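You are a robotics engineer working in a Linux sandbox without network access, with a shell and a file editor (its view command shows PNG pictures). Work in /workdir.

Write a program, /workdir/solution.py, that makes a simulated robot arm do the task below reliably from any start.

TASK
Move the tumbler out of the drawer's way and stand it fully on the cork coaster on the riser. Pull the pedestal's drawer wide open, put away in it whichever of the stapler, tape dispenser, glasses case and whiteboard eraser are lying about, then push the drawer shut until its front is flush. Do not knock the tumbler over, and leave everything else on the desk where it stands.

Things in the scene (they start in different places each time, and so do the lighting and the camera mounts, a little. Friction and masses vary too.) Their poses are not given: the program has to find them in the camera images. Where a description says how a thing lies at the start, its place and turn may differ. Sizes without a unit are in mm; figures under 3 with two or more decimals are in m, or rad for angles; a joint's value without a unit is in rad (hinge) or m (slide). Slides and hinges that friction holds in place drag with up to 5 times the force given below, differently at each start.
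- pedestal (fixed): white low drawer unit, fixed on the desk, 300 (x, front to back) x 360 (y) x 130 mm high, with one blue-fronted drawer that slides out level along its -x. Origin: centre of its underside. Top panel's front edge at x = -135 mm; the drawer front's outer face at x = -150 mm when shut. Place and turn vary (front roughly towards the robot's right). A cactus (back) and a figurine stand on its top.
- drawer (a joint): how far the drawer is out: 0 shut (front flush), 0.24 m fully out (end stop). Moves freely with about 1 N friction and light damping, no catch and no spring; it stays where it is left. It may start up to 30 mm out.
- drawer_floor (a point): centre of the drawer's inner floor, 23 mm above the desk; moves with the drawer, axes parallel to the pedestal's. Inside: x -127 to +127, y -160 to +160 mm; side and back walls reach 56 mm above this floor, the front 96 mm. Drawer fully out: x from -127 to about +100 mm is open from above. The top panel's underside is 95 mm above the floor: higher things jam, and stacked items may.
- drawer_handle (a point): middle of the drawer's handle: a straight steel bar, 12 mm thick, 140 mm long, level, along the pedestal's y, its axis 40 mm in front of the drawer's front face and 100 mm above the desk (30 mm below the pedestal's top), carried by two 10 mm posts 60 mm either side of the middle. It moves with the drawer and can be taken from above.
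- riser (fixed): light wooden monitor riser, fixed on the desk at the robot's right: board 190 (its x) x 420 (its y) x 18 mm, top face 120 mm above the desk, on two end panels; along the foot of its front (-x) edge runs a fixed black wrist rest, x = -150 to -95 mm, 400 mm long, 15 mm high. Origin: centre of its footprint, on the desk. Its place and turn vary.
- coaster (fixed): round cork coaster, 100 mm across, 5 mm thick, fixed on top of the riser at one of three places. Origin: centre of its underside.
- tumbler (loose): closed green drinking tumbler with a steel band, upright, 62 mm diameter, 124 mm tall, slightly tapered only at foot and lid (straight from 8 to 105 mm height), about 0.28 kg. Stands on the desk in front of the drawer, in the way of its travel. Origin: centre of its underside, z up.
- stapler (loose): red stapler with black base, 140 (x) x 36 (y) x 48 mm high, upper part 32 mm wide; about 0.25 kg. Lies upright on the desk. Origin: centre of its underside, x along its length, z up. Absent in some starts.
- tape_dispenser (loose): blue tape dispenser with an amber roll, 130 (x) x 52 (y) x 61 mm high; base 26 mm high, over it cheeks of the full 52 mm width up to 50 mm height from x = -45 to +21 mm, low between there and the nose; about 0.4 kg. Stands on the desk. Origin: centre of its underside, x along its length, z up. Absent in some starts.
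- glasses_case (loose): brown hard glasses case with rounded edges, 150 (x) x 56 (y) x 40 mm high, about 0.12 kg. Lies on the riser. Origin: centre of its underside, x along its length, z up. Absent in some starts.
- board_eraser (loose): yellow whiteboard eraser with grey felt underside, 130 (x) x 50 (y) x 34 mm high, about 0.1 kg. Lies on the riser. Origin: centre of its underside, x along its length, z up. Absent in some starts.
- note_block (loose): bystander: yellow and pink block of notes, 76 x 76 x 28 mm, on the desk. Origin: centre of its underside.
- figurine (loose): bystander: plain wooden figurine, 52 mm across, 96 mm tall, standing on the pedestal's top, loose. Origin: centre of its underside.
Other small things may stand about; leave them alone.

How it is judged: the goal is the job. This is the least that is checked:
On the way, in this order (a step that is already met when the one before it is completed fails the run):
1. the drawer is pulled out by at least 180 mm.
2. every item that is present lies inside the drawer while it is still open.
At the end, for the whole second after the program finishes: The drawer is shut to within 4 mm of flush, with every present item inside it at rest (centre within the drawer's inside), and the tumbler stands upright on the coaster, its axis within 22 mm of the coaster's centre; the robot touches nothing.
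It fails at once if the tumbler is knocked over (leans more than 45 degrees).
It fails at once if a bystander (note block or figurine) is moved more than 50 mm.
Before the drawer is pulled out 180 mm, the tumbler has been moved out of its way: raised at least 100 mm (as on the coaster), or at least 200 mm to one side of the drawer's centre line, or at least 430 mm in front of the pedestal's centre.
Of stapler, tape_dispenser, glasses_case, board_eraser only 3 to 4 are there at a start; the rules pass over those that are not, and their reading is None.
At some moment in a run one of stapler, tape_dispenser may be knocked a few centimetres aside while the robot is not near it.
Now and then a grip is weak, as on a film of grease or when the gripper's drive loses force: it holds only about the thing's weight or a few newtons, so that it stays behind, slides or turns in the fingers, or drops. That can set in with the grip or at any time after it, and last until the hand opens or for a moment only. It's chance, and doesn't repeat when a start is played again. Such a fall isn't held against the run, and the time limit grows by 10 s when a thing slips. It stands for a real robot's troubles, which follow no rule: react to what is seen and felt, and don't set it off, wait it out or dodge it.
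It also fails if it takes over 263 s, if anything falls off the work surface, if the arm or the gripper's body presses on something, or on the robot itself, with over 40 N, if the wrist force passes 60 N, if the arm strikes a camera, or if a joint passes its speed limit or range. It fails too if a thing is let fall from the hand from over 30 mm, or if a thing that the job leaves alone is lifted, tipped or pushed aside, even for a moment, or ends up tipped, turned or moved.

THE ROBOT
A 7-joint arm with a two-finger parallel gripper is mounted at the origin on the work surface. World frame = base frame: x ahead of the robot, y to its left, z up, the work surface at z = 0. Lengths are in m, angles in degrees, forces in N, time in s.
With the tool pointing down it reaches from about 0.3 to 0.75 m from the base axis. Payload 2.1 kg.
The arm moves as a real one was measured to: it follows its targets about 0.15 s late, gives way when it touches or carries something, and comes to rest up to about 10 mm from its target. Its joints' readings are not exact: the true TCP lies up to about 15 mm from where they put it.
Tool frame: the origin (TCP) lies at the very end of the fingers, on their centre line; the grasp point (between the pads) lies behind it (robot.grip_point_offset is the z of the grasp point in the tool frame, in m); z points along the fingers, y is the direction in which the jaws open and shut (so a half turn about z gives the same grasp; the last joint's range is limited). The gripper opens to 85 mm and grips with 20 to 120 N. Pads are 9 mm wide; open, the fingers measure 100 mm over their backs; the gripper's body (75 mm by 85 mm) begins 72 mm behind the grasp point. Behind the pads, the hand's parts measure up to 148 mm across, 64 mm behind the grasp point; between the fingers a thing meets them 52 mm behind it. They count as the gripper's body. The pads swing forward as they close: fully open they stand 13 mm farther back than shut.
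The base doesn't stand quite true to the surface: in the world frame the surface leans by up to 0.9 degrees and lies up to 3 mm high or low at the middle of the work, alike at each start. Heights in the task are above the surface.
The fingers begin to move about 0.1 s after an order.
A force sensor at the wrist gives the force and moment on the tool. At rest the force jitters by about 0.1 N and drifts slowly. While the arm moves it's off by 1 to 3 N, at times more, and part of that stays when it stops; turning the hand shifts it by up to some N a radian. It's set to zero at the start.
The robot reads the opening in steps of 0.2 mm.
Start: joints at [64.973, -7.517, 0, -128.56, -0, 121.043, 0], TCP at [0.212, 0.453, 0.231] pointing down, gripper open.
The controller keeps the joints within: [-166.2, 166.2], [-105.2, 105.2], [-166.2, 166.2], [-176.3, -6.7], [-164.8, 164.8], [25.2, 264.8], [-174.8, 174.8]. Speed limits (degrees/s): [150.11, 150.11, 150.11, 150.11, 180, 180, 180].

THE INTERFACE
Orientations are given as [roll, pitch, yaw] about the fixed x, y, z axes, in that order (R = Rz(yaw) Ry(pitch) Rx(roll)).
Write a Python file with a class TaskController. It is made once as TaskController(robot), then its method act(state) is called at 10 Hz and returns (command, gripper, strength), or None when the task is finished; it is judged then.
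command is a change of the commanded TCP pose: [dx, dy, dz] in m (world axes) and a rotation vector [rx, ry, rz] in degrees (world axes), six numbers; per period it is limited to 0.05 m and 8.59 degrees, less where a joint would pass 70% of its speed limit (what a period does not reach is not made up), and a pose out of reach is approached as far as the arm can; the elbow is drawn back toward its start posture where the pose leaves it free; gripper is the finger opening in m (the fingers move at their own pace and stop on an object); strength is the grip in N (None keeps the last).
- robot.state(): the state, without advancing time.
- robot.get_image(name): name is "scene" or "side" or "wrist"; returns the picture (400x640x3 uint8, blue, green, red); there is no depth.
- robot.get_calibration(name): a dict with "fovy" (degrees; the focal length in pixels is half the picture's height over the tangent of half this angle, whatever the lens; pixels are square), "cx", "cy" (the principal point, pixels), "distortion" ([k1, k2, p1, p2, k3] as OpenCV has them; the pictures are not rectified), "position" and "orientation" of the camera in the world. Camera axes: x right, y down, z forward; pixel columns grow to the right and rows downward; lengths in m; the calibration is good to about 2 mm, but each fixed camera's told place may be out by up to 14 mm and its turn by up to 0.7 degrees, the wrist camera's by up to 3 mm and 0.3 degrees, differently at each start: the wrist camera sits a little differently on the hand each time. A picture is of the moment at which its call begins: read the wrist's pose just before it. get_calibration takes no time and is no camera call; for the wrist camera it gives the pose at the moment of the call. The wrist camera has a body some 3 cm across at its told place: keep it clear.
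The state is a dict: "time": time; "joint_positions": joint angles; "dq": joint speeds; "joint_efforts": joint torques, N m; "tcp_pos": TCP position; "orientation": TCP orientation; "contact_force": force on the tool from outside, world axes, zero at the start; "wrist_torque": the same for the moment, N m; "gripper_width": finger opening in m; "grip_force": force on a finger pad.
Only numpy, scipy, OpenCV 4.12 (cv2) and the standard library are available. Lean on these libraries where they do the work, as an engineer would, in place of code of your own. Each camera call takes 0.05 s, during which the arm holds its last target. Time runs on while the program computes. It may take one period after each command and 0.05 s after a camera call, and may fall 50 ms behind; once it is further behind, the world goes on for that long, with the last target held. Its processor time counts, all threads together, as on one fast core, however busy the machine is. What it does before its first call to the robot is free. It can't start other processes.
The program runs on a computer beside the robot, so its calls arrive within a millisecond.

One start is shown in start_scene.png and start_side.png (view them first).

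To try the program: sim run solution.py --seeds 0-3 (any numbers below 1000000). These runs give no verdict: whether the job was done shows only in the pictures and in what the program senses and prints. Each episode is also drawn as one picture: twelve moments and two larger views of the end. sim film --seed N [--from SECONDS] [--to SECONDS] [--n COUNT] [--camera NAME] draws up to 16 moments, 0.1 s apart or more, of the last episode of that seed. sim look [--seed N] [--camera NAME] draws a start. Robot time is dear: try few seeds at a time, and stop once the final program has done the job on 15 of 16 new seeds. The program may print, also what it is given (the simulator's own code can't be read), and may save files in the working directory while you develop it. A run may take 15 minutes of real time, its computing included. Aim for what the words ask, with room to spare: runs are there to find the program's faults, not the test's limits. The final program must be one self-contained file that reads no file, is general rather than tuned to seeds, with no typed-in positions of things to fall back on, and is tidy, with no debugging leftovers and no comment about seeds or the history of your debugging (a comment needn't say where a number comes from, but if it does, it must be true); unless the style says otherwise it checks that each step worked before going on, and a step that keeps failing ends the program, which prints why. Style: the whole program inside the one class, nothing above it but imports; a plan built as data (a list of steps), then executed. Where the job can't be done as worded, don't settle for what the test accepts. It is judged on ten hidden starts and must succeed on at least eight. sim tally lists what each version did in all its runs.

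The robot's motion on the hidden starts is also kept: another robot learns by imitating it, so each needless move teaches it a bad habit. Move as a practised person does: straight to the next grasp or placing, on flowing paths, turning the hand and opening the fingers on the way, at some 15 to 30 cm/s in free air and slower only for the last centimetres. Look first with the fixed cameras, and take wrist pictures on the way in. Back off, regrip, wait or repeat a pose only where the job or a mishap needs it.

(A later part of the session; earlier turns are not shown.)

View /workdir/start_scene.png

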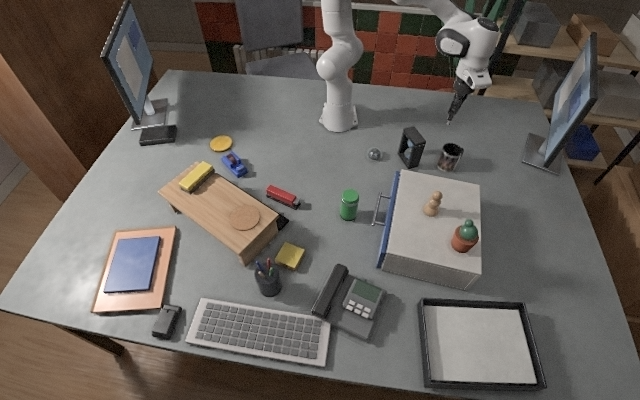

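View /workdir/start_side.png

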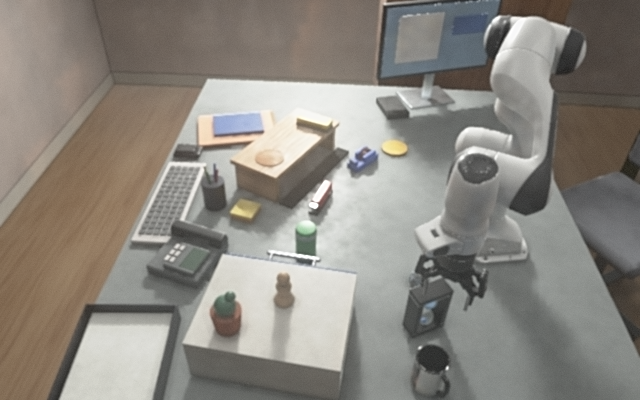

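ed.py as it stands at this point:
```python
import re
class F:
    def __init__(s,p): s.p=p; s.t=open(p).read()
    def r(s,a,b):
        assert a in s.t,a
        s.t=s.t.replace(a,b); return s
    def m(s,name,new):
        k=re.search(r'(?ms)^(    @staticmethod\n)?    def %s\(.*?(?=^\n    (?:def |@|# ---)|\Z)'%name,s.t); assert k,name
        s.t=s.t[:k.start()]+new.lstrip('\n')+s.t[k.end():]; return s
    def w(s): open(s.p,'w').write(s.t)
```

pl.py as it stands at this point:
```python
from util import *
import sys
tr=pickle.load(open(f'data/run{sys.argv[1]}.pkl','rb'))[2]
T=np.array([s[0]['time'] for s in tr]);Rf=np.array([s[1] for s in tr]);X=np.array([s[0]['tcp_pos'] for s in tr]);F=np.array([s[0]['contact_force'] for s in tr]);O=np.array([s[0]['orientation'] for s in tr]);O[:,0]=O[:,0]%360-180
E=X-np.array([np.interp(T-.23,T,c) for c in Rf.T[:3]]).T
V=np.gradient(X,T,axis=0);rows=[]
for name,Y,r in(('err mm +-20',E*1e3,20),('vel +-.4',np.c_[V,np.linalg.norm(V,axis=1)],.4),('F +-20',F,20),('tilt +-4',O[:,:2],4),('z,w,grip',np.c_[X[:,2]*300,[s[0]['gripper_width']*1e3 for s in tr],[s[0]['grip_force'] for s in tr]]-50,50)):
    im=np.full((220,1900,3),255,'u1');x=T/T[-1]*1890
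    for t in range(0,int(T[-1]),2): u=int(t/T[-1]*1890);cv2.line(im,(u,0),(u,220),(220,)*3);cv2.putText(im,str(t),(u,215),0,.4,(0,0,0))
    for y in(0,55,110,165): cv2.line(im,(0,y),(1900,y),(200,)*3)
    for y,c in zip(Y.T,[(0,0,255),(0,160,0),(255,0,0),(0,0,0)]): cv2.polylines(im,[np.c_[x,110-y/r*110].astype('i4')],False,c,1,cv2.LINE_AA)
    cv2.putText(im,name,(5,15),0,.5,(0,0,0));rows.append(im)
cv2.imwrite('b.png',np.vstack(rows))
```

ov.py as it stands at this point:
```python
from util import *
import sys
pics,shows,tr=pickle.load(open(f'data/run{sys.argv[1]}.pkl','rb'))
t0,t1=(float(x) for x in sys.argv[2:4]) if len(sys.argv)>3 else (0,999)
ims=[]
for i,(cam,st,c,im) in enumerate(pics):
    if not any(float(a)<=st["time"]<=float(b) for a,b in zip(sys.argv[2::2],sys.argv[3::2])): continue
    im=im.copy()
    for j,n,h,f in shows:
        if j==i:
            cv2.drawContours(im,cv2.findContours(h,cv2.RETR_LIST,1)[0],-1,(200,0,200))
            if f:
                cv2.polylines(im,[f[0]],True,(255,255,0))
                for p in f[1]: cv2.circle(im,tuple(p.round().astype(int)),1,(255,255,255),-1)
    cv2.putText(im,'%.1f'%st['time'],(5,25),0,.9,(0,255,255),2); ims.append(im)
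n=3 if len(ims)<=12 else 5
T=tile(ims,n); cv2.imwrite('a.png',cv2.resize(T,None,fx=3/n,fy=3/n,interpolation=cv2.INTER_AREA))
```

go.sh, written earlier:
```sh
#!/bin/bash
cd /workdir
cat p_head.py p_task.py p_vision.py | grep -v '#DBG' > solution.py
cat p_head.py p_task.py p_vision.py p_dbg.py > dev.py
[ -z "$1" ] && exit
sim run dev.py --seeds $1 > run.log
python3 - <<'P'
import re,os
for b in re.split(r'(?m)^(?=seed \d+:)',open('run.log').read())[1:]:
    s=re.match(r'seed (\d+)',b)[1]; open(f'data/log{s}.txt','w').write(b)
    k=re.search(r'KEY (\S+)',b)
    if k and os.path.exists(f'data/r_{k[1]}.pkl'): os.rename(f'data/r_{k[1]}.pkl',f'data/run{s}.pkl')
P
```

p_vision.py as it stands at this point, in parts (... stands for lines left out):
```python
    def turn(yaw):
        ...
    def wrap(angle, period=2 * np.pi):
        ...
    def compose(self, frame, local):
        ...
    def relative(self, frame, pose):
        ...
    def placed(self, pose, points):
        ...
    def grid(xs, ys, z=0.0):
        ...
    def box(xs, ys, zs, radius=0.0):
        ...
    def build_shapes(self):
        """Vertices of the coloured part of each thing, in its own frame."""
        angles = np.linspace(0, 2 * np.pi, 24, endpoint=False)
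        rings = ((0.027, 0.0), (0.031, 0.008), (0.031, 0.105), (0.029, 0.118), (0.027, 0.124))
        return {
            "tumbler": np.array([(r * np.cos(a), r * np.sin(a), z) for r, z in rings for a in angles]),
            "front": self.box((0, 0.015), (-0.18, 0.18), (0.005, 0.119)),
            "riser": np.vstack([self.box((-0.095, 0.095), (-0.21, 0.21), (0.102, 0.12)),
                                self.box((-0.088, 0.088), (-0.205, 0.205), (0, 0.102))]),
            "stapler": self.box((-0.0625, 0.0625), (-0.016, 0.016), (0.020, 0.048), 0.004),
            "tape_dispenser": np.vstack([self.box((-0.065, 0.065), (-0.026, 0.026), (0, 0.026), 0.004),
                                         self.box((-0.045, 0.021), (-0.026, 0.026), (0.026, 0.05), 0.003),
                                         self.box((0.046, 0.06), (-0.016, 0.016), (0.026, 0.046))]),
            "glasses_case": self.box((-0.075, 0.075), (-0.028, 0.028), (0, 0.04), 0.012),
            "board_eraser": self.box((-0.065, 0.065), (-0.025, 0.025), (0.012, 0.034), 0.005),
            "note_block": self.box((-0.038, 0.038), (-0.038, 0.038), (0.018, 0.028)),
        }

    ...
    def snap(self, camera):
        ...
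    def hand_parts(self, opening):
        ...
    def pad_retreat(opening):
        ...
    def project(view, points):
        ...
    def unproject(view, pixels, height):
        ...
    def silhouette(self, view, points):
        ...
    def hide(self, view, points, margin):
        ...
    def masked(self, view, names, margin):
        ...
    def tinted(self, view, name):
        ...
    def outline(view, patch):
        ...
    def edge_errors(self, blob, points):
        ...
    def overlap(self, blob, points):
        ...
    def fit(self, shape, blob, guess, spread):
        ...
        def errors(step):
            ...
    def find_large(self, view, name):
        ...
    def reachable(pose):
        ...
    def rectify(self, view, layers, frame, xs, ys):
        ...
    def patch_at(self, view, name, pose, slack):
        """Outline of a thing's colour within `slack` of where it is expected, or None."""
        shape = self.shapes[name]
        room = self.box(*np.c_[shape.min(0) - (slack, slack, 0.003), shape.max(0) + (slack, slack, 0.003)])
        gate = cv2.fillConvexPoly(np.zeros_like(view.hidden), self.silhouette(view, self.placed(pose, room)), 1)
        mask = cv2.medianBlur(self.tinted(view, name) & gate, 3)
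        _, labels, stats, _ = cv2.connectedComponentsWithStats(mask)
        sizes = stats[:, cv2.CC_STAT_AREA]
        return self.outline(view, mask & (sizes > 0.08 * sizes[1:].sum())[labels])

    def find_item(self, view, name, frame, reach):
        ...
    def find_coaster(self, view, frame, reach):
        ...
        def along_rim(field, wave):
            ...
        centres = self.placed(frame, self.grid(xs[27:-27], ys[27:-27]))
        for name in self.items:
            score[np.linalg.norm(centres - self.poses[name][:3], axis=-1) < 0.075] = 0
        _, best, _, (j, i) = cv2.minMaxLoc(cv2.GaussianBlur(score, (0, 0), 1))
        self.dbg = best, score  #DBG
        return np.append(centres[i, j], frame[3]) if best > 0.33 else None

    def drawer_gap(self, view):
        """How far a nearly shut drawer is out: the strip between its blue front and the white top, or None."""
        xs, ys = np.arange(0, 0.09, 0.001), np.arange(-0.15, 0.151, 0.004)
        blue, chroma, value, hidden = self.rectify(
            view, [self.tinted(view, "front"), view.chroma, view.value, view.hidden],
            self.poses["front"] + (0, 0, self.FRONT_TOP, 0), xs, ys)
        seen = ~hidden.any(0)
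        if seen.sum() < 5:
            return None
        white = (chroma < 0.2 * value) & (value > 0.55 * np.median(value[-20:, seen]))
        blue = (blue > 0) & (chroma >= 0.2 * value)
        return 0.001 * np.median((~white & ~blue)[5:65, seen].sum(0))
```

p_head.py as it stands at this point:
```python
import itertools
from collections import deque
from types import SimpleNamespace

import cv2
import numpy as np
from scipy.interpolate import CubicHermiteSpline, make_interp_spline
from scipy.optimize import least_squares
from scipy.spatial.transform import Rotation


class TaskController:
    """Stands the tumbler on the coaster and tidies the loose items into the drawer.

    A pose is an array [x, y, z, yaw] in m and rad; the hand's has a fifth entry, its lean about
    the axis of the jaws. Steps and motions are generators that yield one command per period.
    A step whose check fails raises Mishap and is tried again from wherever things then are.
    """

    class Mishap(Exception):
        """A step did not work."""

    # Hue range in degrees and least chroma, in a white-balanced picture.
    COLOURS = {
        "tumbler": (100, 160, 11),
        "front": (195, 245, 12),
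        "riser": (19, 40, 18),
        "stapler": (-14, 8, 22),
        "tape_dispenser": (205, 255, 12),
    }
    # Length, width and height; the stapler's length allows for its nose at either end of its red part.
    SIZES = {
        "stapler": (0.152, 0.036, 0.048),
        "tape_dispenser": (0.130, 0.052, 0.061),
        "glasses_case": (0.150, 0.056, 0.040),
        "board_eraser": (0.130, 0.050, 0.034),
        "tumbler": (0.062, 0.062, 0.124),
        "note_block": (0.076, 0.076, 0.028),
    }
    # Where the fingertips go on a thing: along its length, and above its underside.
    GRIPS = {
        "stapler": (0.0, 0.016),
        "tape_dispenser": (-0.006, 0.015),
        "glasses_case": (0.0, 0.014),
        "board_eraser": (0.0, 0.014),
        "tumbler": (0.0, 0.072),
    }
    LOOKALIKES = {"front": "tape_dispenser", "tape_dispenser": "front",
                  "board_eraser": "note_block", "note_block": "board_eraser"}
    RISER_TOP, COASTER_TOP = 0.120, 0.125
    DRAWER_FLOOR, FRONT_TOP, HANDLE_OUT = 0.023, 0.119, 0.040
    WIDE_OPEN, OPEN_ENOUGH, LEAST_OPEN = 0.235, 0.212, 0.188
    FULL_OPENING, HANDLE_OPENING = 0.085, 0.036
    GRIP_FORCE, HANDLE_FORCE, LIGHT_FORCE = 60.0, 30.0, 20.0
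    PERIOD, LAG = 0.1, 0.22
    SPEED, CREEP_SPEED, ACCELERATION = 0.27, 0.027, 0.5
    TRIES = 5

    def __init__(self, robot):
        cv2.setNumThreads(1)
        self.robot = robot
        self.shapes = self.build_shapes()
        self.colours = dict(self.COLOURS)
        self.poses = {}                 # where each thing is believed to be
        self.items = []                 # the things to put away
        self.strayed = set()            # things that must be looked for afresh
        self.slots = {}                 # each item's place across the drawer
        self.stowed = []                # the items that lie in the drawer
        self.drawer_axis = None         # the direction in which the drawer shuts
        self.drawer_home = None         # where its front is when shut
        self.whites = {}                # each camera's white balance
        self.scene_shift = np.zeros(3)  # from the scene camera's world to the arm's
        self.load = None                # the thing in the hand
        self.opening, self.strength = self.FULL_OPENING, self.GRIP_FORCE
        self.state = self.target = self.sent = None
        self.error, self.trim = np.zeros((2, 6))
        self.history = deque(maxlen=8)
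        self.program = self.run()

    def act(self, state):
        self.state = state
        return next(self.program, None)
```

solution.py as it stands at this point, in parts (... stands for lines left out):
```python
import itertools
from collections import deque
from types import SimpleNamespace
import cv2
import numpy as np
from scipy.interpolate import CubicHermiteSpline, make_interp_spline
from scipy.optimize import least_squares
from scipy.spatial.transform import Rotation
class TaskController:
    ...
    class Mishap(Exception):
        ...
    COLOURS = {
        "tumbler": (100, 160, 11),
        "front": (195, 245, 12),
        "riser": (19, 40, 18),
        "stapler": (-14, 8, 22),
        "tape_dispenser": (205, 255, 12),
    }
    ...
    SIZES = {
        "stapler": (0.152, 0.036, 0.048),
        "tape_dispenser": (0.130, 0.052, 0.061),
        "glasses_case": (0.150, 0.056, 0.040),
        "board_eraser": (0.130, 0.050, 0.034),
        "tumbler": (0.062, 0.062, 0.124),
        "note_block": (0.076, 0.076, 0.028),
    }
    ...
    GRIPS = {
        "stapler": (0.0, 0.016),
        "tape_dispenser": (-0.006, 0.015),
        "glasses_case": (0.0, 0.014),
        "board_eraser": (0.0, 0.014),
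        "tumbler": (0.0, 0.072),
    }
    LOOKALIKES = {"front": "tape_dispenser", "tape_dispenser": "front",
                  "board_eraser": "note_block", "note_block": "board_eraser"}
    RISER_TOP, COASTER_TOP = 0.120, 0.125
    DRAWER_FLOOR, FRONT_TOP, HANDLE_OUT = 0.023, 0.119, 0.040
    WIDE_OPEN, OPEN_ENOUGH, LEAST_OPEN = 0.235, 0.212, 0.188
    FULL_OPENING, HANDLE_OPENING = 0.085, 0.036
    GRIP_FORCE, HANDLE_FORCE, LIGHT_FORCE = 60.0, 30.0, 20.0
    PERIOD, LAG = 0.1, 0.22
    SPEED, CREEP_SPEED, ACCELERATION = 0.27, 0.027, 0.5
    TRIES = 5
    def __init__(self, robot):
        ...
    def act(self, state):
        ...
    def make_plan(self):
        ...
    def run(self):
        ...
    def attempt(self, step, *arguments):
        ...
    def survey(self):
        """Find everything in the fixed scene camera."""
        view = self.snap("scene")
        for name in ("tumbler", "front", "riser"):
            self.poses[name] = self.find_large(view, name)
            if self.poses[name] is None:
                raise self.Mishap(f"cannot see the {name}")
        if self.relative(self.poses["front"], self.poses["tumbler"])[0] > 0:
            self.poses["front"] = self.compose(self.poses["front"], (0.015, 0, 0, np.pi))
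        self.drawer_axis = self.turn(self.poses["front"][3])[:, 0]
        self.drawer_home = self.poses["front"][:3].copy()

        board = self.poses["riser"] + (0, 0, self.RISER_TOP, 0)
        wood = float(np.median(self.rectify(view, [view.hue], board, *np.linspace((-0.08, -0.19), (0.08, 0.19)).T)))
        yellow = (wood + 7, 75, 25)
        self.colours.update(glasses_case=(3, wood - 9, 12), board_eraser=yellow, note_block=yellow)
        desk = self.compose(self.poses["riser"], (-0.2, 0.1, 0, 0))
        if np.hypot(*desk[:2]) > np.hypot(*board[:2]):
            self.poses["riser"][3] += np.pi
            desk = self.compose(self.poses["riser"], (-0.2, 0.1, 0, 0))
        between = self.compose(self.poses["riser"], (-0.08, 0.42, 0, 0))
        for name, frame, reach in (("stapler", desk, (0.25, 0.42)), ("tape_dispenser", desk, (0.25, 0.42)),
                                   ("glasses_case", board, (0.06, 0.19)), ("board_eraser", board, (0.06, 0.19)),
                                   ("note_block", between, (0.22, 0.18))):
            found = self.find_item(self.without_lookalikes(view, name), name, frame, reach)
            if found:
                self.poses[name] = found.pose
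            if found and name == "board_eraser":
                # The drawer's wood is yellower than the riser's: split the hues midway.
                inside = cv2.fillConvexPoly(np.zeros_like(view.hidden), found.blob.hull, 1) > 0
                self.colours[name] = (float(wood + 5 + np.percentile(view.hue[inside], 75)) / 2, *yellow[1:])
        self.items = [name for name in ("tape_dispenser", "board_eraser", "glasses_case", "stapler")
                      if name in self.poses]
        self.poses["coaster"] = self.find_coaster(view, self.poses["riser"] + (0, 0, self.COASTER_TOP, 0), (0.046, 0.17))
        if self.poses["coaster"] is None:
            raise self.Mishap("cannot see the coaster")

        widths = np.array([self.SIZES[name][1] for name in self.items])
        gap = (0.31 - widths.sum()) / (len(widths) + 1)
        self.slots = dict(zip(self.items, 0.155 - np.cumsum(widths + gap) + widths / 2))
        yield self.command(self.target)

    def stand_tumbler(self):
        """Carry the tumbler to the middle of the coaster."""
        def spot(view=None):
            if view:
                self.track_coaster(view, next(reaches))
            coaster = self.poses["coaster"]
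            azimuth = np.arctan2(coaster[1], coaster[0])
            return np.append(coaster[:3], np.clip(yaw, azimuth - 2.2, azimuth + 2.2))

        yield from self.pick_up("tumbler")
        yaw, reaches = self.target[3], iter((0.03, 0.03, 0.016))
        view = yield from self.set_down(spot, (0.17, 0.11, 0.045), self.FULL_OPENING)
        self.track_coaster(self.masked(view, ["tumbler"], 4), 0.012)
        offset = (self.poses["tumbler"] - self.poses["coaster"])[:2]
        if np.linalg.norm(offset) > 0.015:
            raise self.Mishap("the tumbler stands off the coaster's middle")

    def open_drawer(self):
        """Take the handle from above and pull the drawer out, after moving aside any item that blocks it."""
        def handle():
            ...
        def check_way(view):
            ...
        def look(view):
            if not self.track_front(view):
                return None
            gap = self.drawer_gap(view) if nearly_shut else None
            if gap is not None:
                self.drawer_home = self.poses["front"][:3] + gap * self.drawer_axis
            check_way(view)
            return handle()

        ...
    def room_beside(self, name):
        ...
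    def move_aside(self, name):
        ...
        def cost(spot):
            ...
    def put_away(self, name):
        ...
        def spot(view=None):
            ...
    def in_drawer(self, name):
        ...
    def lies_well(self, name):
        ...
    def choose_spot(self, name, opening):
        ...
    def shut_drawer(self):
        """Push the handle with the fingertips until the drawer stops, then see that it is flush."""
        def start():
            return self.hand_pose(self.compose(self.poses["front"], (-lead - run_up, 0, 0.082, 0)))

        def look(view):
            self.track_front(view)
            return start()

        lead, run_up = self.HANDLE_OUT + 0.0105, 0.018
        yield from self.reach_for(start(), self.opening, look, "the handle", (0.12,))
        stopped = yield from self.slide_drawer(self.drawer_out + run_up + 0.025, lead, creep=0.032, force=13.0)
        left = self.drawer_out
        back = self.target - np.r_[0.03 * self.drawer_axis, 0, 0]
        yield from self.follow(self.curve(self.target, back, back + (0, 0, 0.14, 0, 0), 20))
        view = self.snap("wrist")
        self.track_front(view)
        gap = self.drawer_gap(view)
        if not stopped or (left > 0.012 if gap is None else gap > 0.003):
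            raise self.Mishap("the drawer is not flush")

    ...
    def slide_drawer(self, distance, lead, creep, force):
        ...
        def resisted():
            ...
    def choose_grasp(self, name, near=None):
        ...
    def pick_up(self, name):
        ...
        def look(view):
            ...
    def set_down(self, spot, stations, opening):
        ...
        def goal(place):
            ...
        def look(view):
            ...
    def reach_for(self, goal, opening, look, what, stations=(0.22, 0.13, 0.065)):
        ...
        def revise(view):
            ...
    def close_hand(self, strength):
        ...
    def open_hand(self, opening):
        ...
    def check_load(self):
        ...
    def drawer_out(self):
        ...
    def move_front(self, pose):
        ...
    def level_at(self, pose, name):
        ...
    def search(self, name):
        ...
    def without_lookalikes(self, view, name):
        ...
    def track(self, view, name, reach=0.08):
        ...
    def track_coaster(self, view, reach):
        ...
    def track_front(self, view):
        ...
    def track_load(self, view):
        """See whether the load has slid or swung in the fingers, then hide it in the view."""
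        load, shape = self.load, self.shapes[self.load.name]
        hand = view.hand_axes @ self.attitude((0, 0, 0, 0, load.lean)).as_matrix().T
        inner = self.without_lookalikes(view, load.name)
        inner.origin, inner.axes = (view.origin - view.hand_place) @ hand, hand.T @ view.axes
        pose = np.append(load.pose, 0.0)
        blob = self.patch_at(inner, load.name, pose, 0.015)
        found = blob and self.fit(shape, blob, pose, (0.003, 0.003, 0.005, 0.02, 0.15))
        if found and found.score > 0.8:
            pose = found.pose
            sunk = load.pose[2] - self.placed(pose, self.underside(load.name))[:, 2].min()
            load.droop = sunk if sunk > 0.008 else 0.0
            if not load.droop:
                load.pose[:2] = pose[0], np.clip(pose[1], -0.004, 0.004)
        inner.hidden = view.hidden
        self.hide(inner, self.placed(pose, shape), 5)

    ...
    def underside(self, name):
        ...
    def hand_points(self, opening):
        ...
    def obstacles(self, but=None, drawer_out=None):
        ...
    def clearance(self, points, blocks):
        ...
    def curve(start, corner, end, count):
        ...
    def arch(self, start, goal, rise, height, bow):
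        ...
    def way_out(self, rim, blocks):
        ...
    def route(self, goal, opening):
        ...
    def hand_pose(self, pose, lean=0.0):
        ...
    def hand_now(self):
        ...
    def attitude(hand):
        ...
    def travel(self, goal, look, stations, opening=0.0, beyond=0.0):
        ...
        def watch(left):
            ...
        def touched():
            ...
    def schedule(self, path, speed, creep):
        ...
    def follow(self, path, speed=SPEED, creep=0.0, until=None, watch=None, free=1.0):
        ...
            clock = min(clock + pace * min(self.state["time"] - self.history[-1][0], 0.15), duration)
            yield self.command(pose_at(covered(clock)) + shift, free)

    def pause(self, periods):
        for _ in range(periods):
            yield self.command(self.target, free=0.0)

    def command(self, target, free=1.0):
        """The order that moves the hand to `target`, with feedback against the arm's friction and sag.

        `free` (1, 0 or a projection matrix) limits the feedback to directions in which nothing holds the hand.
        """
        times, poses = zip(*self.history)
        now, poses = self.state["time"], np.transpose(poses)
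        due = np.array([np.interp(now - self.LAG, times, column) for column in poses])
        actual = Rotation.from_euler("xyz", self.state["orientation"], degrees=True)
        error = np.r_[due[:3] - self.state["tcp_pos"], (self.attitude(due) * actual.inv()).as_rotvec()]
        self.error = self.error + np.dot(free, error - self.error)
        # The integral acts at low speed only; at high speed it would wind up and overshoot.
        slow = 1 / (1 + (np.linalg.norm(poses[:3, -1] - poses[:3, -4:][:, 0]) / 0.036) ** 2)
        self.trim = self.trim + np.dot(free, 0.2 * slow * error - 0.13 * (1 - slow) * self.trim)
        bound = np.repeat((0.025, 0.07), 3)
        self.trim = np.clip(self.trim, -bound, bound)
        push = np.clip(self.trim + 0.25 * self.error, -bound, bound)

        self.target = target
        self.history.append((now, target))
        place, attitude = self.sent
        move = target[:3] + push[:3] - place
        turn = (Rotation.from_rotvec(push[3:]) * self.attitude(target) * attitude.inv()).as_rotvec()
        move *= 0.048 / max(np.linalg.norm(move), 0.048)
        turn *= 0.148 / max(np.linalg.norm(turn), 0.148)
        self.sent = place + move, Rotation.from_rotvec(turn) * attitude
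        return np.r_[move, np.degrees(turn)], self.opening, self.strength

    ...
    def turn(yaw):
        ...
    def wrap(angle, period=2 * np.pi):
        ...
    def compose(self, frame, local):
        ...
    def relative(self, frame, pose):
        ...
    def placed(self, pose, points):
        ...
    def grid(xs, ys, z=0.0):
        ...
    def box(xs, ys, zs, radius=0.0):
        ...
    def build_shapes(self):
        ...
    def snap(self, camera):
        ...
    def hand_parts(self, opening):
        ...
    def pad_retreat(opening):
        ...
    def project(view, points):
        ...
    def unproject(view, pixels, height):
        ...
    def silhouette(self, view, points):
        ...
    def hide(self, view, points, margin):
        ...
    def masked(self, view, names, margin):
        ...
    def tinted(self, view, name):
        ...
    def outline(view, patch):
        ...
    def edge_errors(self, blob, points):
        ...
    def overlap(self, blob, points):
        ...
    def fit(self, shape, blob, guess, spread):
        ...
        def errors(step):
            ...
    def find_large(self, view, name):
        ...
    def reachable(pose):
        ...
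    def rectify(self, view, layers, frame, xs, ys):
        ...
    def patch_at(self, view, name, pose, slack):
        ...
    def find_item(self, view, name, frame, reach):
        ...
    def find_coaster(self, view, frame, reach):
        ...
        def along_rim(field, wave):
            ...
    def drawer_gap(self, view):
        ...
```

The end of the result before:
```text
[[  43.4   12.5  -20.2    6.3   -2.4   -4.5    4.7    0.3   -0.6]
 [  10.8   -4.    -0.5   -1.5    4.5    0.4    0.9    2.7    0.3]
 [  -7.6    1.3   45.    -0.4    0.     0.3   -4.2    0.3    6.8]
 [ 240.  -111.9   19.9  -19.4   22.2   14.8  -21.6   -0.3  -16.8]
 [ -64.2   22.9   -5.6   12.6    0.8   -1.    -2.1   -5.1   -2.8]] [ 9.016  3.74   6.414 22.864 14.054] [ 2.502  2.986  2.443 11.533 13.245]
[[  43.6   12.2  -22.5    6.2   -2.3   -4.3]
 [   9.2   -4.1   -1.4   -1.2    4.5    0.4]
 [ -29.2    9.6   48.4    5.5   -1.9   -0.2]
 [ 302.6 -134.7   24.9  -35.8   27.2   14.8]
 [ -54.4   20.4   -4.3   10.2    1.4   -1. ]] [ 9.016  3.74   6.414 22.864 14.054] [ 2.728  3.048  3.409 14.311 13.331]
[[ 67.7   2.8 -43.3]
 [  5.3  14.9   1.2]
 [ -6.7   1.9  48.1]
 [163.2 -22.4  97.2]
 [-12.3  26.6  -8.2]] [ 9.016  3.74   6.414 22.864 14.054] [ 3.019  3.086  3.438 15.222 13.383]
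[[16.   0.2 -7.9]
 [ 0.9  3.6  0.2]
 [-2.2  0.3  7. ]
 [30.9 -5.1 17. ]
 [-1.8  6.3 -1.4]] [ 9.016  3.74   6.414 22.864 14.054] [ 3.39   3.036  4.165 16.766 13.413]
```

```bash
cd /workdir; python3 - <<'E'
from ed import F
t=F('p_task.py')
t.r('''        push = np.clip(self.trim + 0.25 * self.error, -bound, bound)
''','''        velocity = (target[:3] - poses[:3, -1]) / max(now - times[-1], self.PERIOD)
        push = np.clip(self.trim + 0.25 * self.error + self.drag(target, velocity), -bound, bound)
''').r('''    def command(''','''    def drag(self, target, velocity):
        """The shift and turn that make up for the arm's uneven lag; fitted to its recorded motion."""
        axes = self.turn(np.arctan2(target[1], target[0]))
        out, around, up = velocity @ axes
        speed = np.hypot(np.linalg.norm(velocity), 0.03)
        shift = (0.044 * out - 0.021 * up + (0.006 * out - 0.0044 * up) / speed, 0.004 * around / speed, 0.045 * up)
        return np.r_[axes @ shift, axes[:, 1] * (0.16 * out + 0.1 * up)]

    def command(''')
t.r("self.drawer_gap(view) if nearly_shut","self.drawer_gap(view, 0.08) if nearly_shut").r("gap = self.drawer_gap(view)\n","gap = self.drawer_gap(view, 0.04)\n").r("0.03 * self.drawer_axis","0.02 * self.drawer_axis")
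t.r('''        if found and found.score > 0.8:''','''        if found and found.score > 0.85:''')
t.r('''            raise self.Mishap("the tumbler stands off the coaster's middle")
''','''            raise self.Mishap("the tumbler stands off the coaster's middle")
        felt_higher = np.clip(self.poses["tumbler"][2] - self.COASTER_TOP, -0.006, 0.006)
        for name in self.items:
            self.poses[name][2] += felt_higher * self.poses[name][2] / self.RISER_TOP
''')
t.r("(0.31 - widths.sum())","(0.304 - widths.sum())").r("0.155 - np.cumsum","0.152 - np.cumsum")
t.w()
v=F('p_vision.py')
v.m('drawer_gap','''
    def drawer_gap(self, view, depth):
        """How far a nearly shut drawer is out: the strip between its blue front and the white top, or None.

        The top is looked for up to `depth` behind the front's face.
        """
        xs, ys = np.arange(0.005, depth, 0.001), np.arange(-0.165, 0.166, 0.003)
        blue, chroma, value, hidden = self.rectify(
            view, [self.tinted(view, "front"), view.chroma, view.value, view.hidden],
            self.poses["front"] + (0, 0, self.FRONT_TOP, 0), xs, ys)
        seen = ~hidden.any(0)
        if seen.sum() < 5:
            return None
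        white = (chroma < 0.2 * value) & (value > 0.5 * np.median(value[-8:, seen]))
        return 0.001 * np.median((~white & (blue == 0))[:, seen].sum(0))
''')
v.r('''        mask = cv2.medianBlur(self.tinted(view, name) & gate, 3)
''','''        mask = self.tinted(view, name) & gate
        if name == "front" and mask.any():
            # Its blue is mirrored faintly by the desk and the handle.
            mask &= view.chroma > 0.45 * np.median(view.chroma[mask > 0])
        mask = cv2.medianBlur(mask, 3)
''')
v.r("(-0.025, 0.025), (0.012, 0.034), 0.005","(-0.025, 0.025), (0.012, 0.034), 0.004")
v.w()
F('p_head.py').r("(100, 160, 11)","(78, 165, 11)").r("(0.0, 0.014)","(0.0, 0.011)").w()
E
cat > sm.sh <<'E'
for s in "$@"; do grep -E "^seed|peaks| s, |on coaster|room|aside|way out|touch|pressed|shut |Done|Giving|Error|File|search" data/log$s.txt | grep -v drawn| sed 's/(forces.*limit)//;s/^ *//'; done
E
./go.sh 1-4; bash sm.sh 1 2 3 4; python3 pl.py 3
```

View /workdir/b.png

```text
seed 1: ran (62.85 s, 0.25 s of it while the program computed)
peaks : {'wrist_N': 17.35, 'joint_speed': 0.53}
7.78 touch True [0.5 1.5 4.5 -0.0] 0.010
8.12 on coaster [1.7 12.8]
8.22 aside tape_dispenser [518.5 -6.7 0.0 454.4] [478.5 -86.7 0.0 488.7] 0.128
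13.90 touch True [0.2 -0.4 0.8 0.1] 0.000
18.10 room 0.253 0.233 True
29.35 touch True [-0.3 -1.0 -0.9 0.4] 0.000
38.85 touch True [-0.9 0.6 -1.4 0.3] 0.000
46.95 touch True [-1.5 -1.4 0.2 -0.1] 0.000
50.65 way out [16.0 -24.0 0.0]
54.45 touch True [-0.4 -0.3 -0.6 -0.3] 0.013
61.50 shut True -0.001 0.000
Done: the tumbler is on the coaster and the drawer is shut on tape_dispenser, board_eraser, glasses_case, stapler
seed 2: ran (41.94 s, 0.09 s of it while the program computed)
peaks : {'wrist_N': 16.32, 'joint_speed': 0.37}
7.44 touch True [-3.4 -1.3 4.8 -0.3] 0.000
7.79 on coaster [-0.9 -0.7]
12.49 room 0.294 0.235 True
22.14 touch True [-0.7 0.3 -0.4 0.1] 0.000
27.1 s, put_away glasses_case: the glasses_case slipped from the fingers
27.69 search wrist 0.120 [576.5 -161.0 120.0 141.4] 0.958
27.84 search wrist 0.120 [575.8 -161.5 120.0 140.0] 0.972
33.59 touch True [-0.3 -0.4 -0.8 0.5] 0.000
40.64 shut True 0.000 0.000
Done: the tumbler is on the coaster and the drawer is shut on board_eraser, glasses_case
seed 3: ran (56.25 s, 0.25 s of it while the program computed)
peaks : {'wrist_N': 16.96, 'joint_speed': 0.45}
8.01 touch True [4.5 -1.1 8.9 0.1] 0.000
8.36 on coaster [2.5 3.5]
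13.56 room 0.261 0.235 True
24.41 touch True [-0.6 -0.1 -1.2 0.5] 0.000
33.51 touch True [-0.5 0.4 -1.9 0.0] 0.000
41.01 touch True [-1.0 -0.8 -2.6 0.0] 0.000
44.31 way out [-0.0 -24.0 0.0]
47.91 touch True [-0.7 -0.1 -0.7 -0.1] 0.000
54.86 shut True 0.000 0.000
Done: the tumbler is on the coaster and the drawer is shut on tape_dispenser, board_eraser, glasses_case, stapler
seed 4: ran (59.5 s, 0.2 s of it while the program computed)
peaks : {'wrist_N': 17.37, 'joint_speed': 0.54}
8.09 touch True [2.6 1.1 8.5 0.6] 0.010
8.44 on coaster [-1.1 -0.9]
13.54 room 0.271 0.235 True
23.89 touch True [-0.8 0.7 -2.2 0.1] 0.000
32.29 touch True [-0.2 0.3 -2.9 0.2] 0.000
40.19 touch False [-0.7 -0.4 1.0 0.0] 0.026
40.2 s, put_away tape_dispenser: felt nothing to stand it on
43.79 touch False [-0.6 -0.2 -0.4 -0.1] 0.024
43.8 s, put_away tape_dispenser: felt nothing to stand it on
47.49 touch False [-1.1 -0.5 5.4 0.1] 0.031
47.5 s, put_away tape_dispenser: felt nothing to stand it on
51.09 touch True [-0.5 -0.2 -0.3 0.1] 0.024
58.14 shut True -0.001 0.000
Done: the tumbler is on the coaster and the drawer is shut on tape_dispenser, board_eraser, stapler
```

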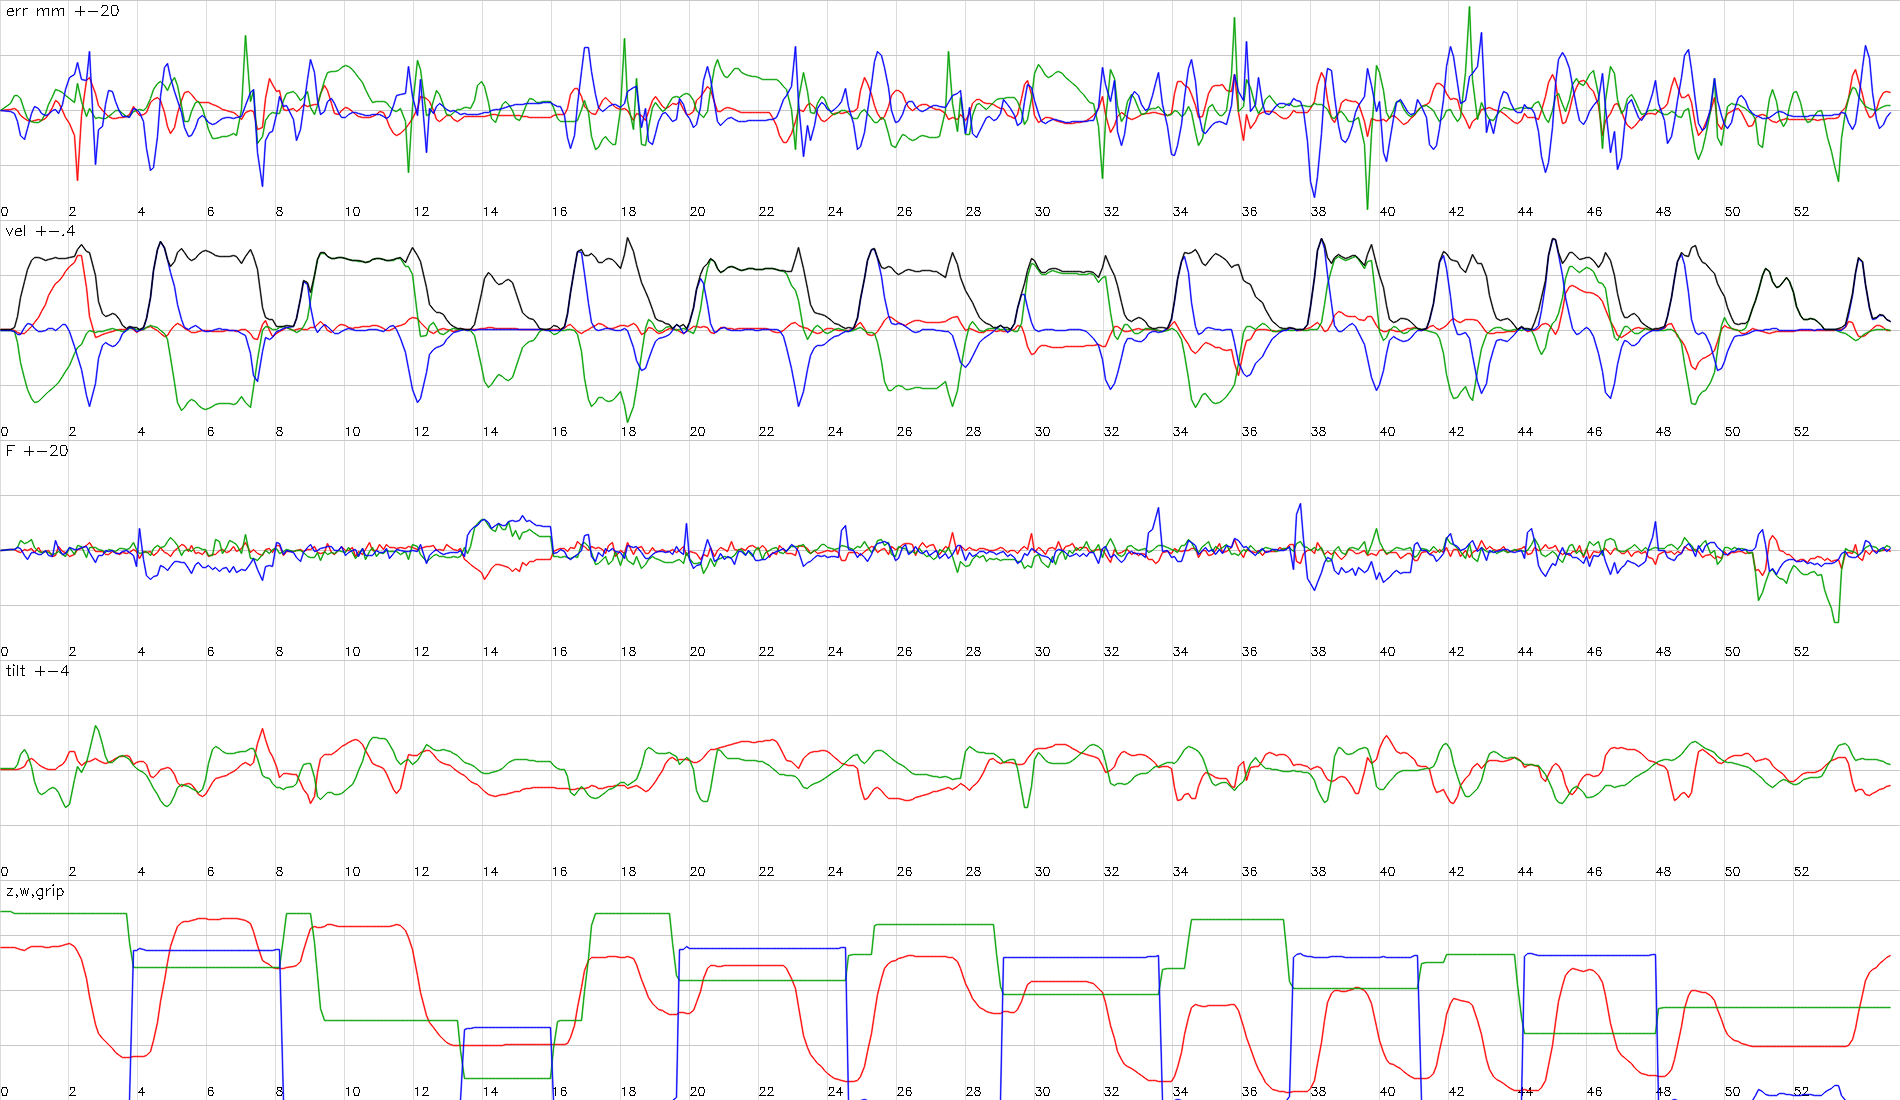

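```bash
cd /workdir; sed -n 13,25p data/log1.txt; grep -E "tape_dispenser \[|load" data/log4.txt | tail -12 | head -6; python3 ov.py 1 6 8.1 52 54; cp a.png c1.png; python3 ov.py 4 34.5 40 ; cp a.png c2.png; python3 ov.py 2 20 23 33 34; python3 -c "
import cv2,numpy as np
cv2.imwrite('a.png',cv2.resize(np.vstack([cv2.imread(f) for f in('c1.png','c2.png','a.png')]),None,fx=.8,fy=.8))"; ls -t pics | head -4
```

View /workdir/a.png

```text
    2.92    grasp [576.8 164.6 65.9 106.9 0.0] 0.085 0.051
    4.12 closed 0.060 67.973 [-0.7 2.3 0.0 -0.3]
    4.12 route 1 0.276 0.000 -0.003
    6.28   load [-2.4 0.0 -65.9 0.0] [3.5 2.0 -72.9 -0.1 4.9] 0.907 25.490 27
    6.28   coaster [682.5 -215.0 125.0 328.8] 0.544
    6.53   load [-2.4 0.0 -65.9 0.0] [1.5 -1.3 -71.5 -0.1 22.2] 0.697 46.224 21
    6.53   coaster [678.7 -217.3 125.0 328.8] 0.541
    6.88   load [-2.4 0.0 -65.9 0.0] [1.1 -2.3 -71.5 -0.2 21.8] 0.684 46.103 20
    6.88   coaster [679.8 -215.6 125.0 328.8] 0.599
    7.78 touch True [0.5 1.5 4.5 -0.0] 0.010
    8.12   track tumbler [681.5 -202.8 130.0 107.3] 0.746 53.574 52
    8.12   coaster [679.8 -215.6 125.0 328.8] 0.510
    8.12 on coaster [1.7 12.8]
    33.89   track tape_dispenser [543.4 -32.1 0.0 945.9] 0.725 74.750 69
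    34.14   track tape_dispenser [537.8 -33.9 0.0 1126.0] 0.759 53.622 69
    34.49   track tape_dispenser [536.8 -36.4 0.0 1121.4] 0.974 4.692 72
    37.74   load [6.2 0.0 -13.1 0.0] [-4.2 3.9 -9.7 -0.7 17.2] 0.813 59.708 22
    38.09   load [6.2 0.0 -13.1 0.0] [1.4 -0.2 -21.1 0.1 16.4] 0.950 8.819 38
    41.34   load [6.2 0.0 -13.1 0.0] [1.3 -0.0 -22.6 0.2 16.0] 0.953 10.885 40
film_57_4.png
film_57_3.png
film_57_2.png
film_57_1.png
```

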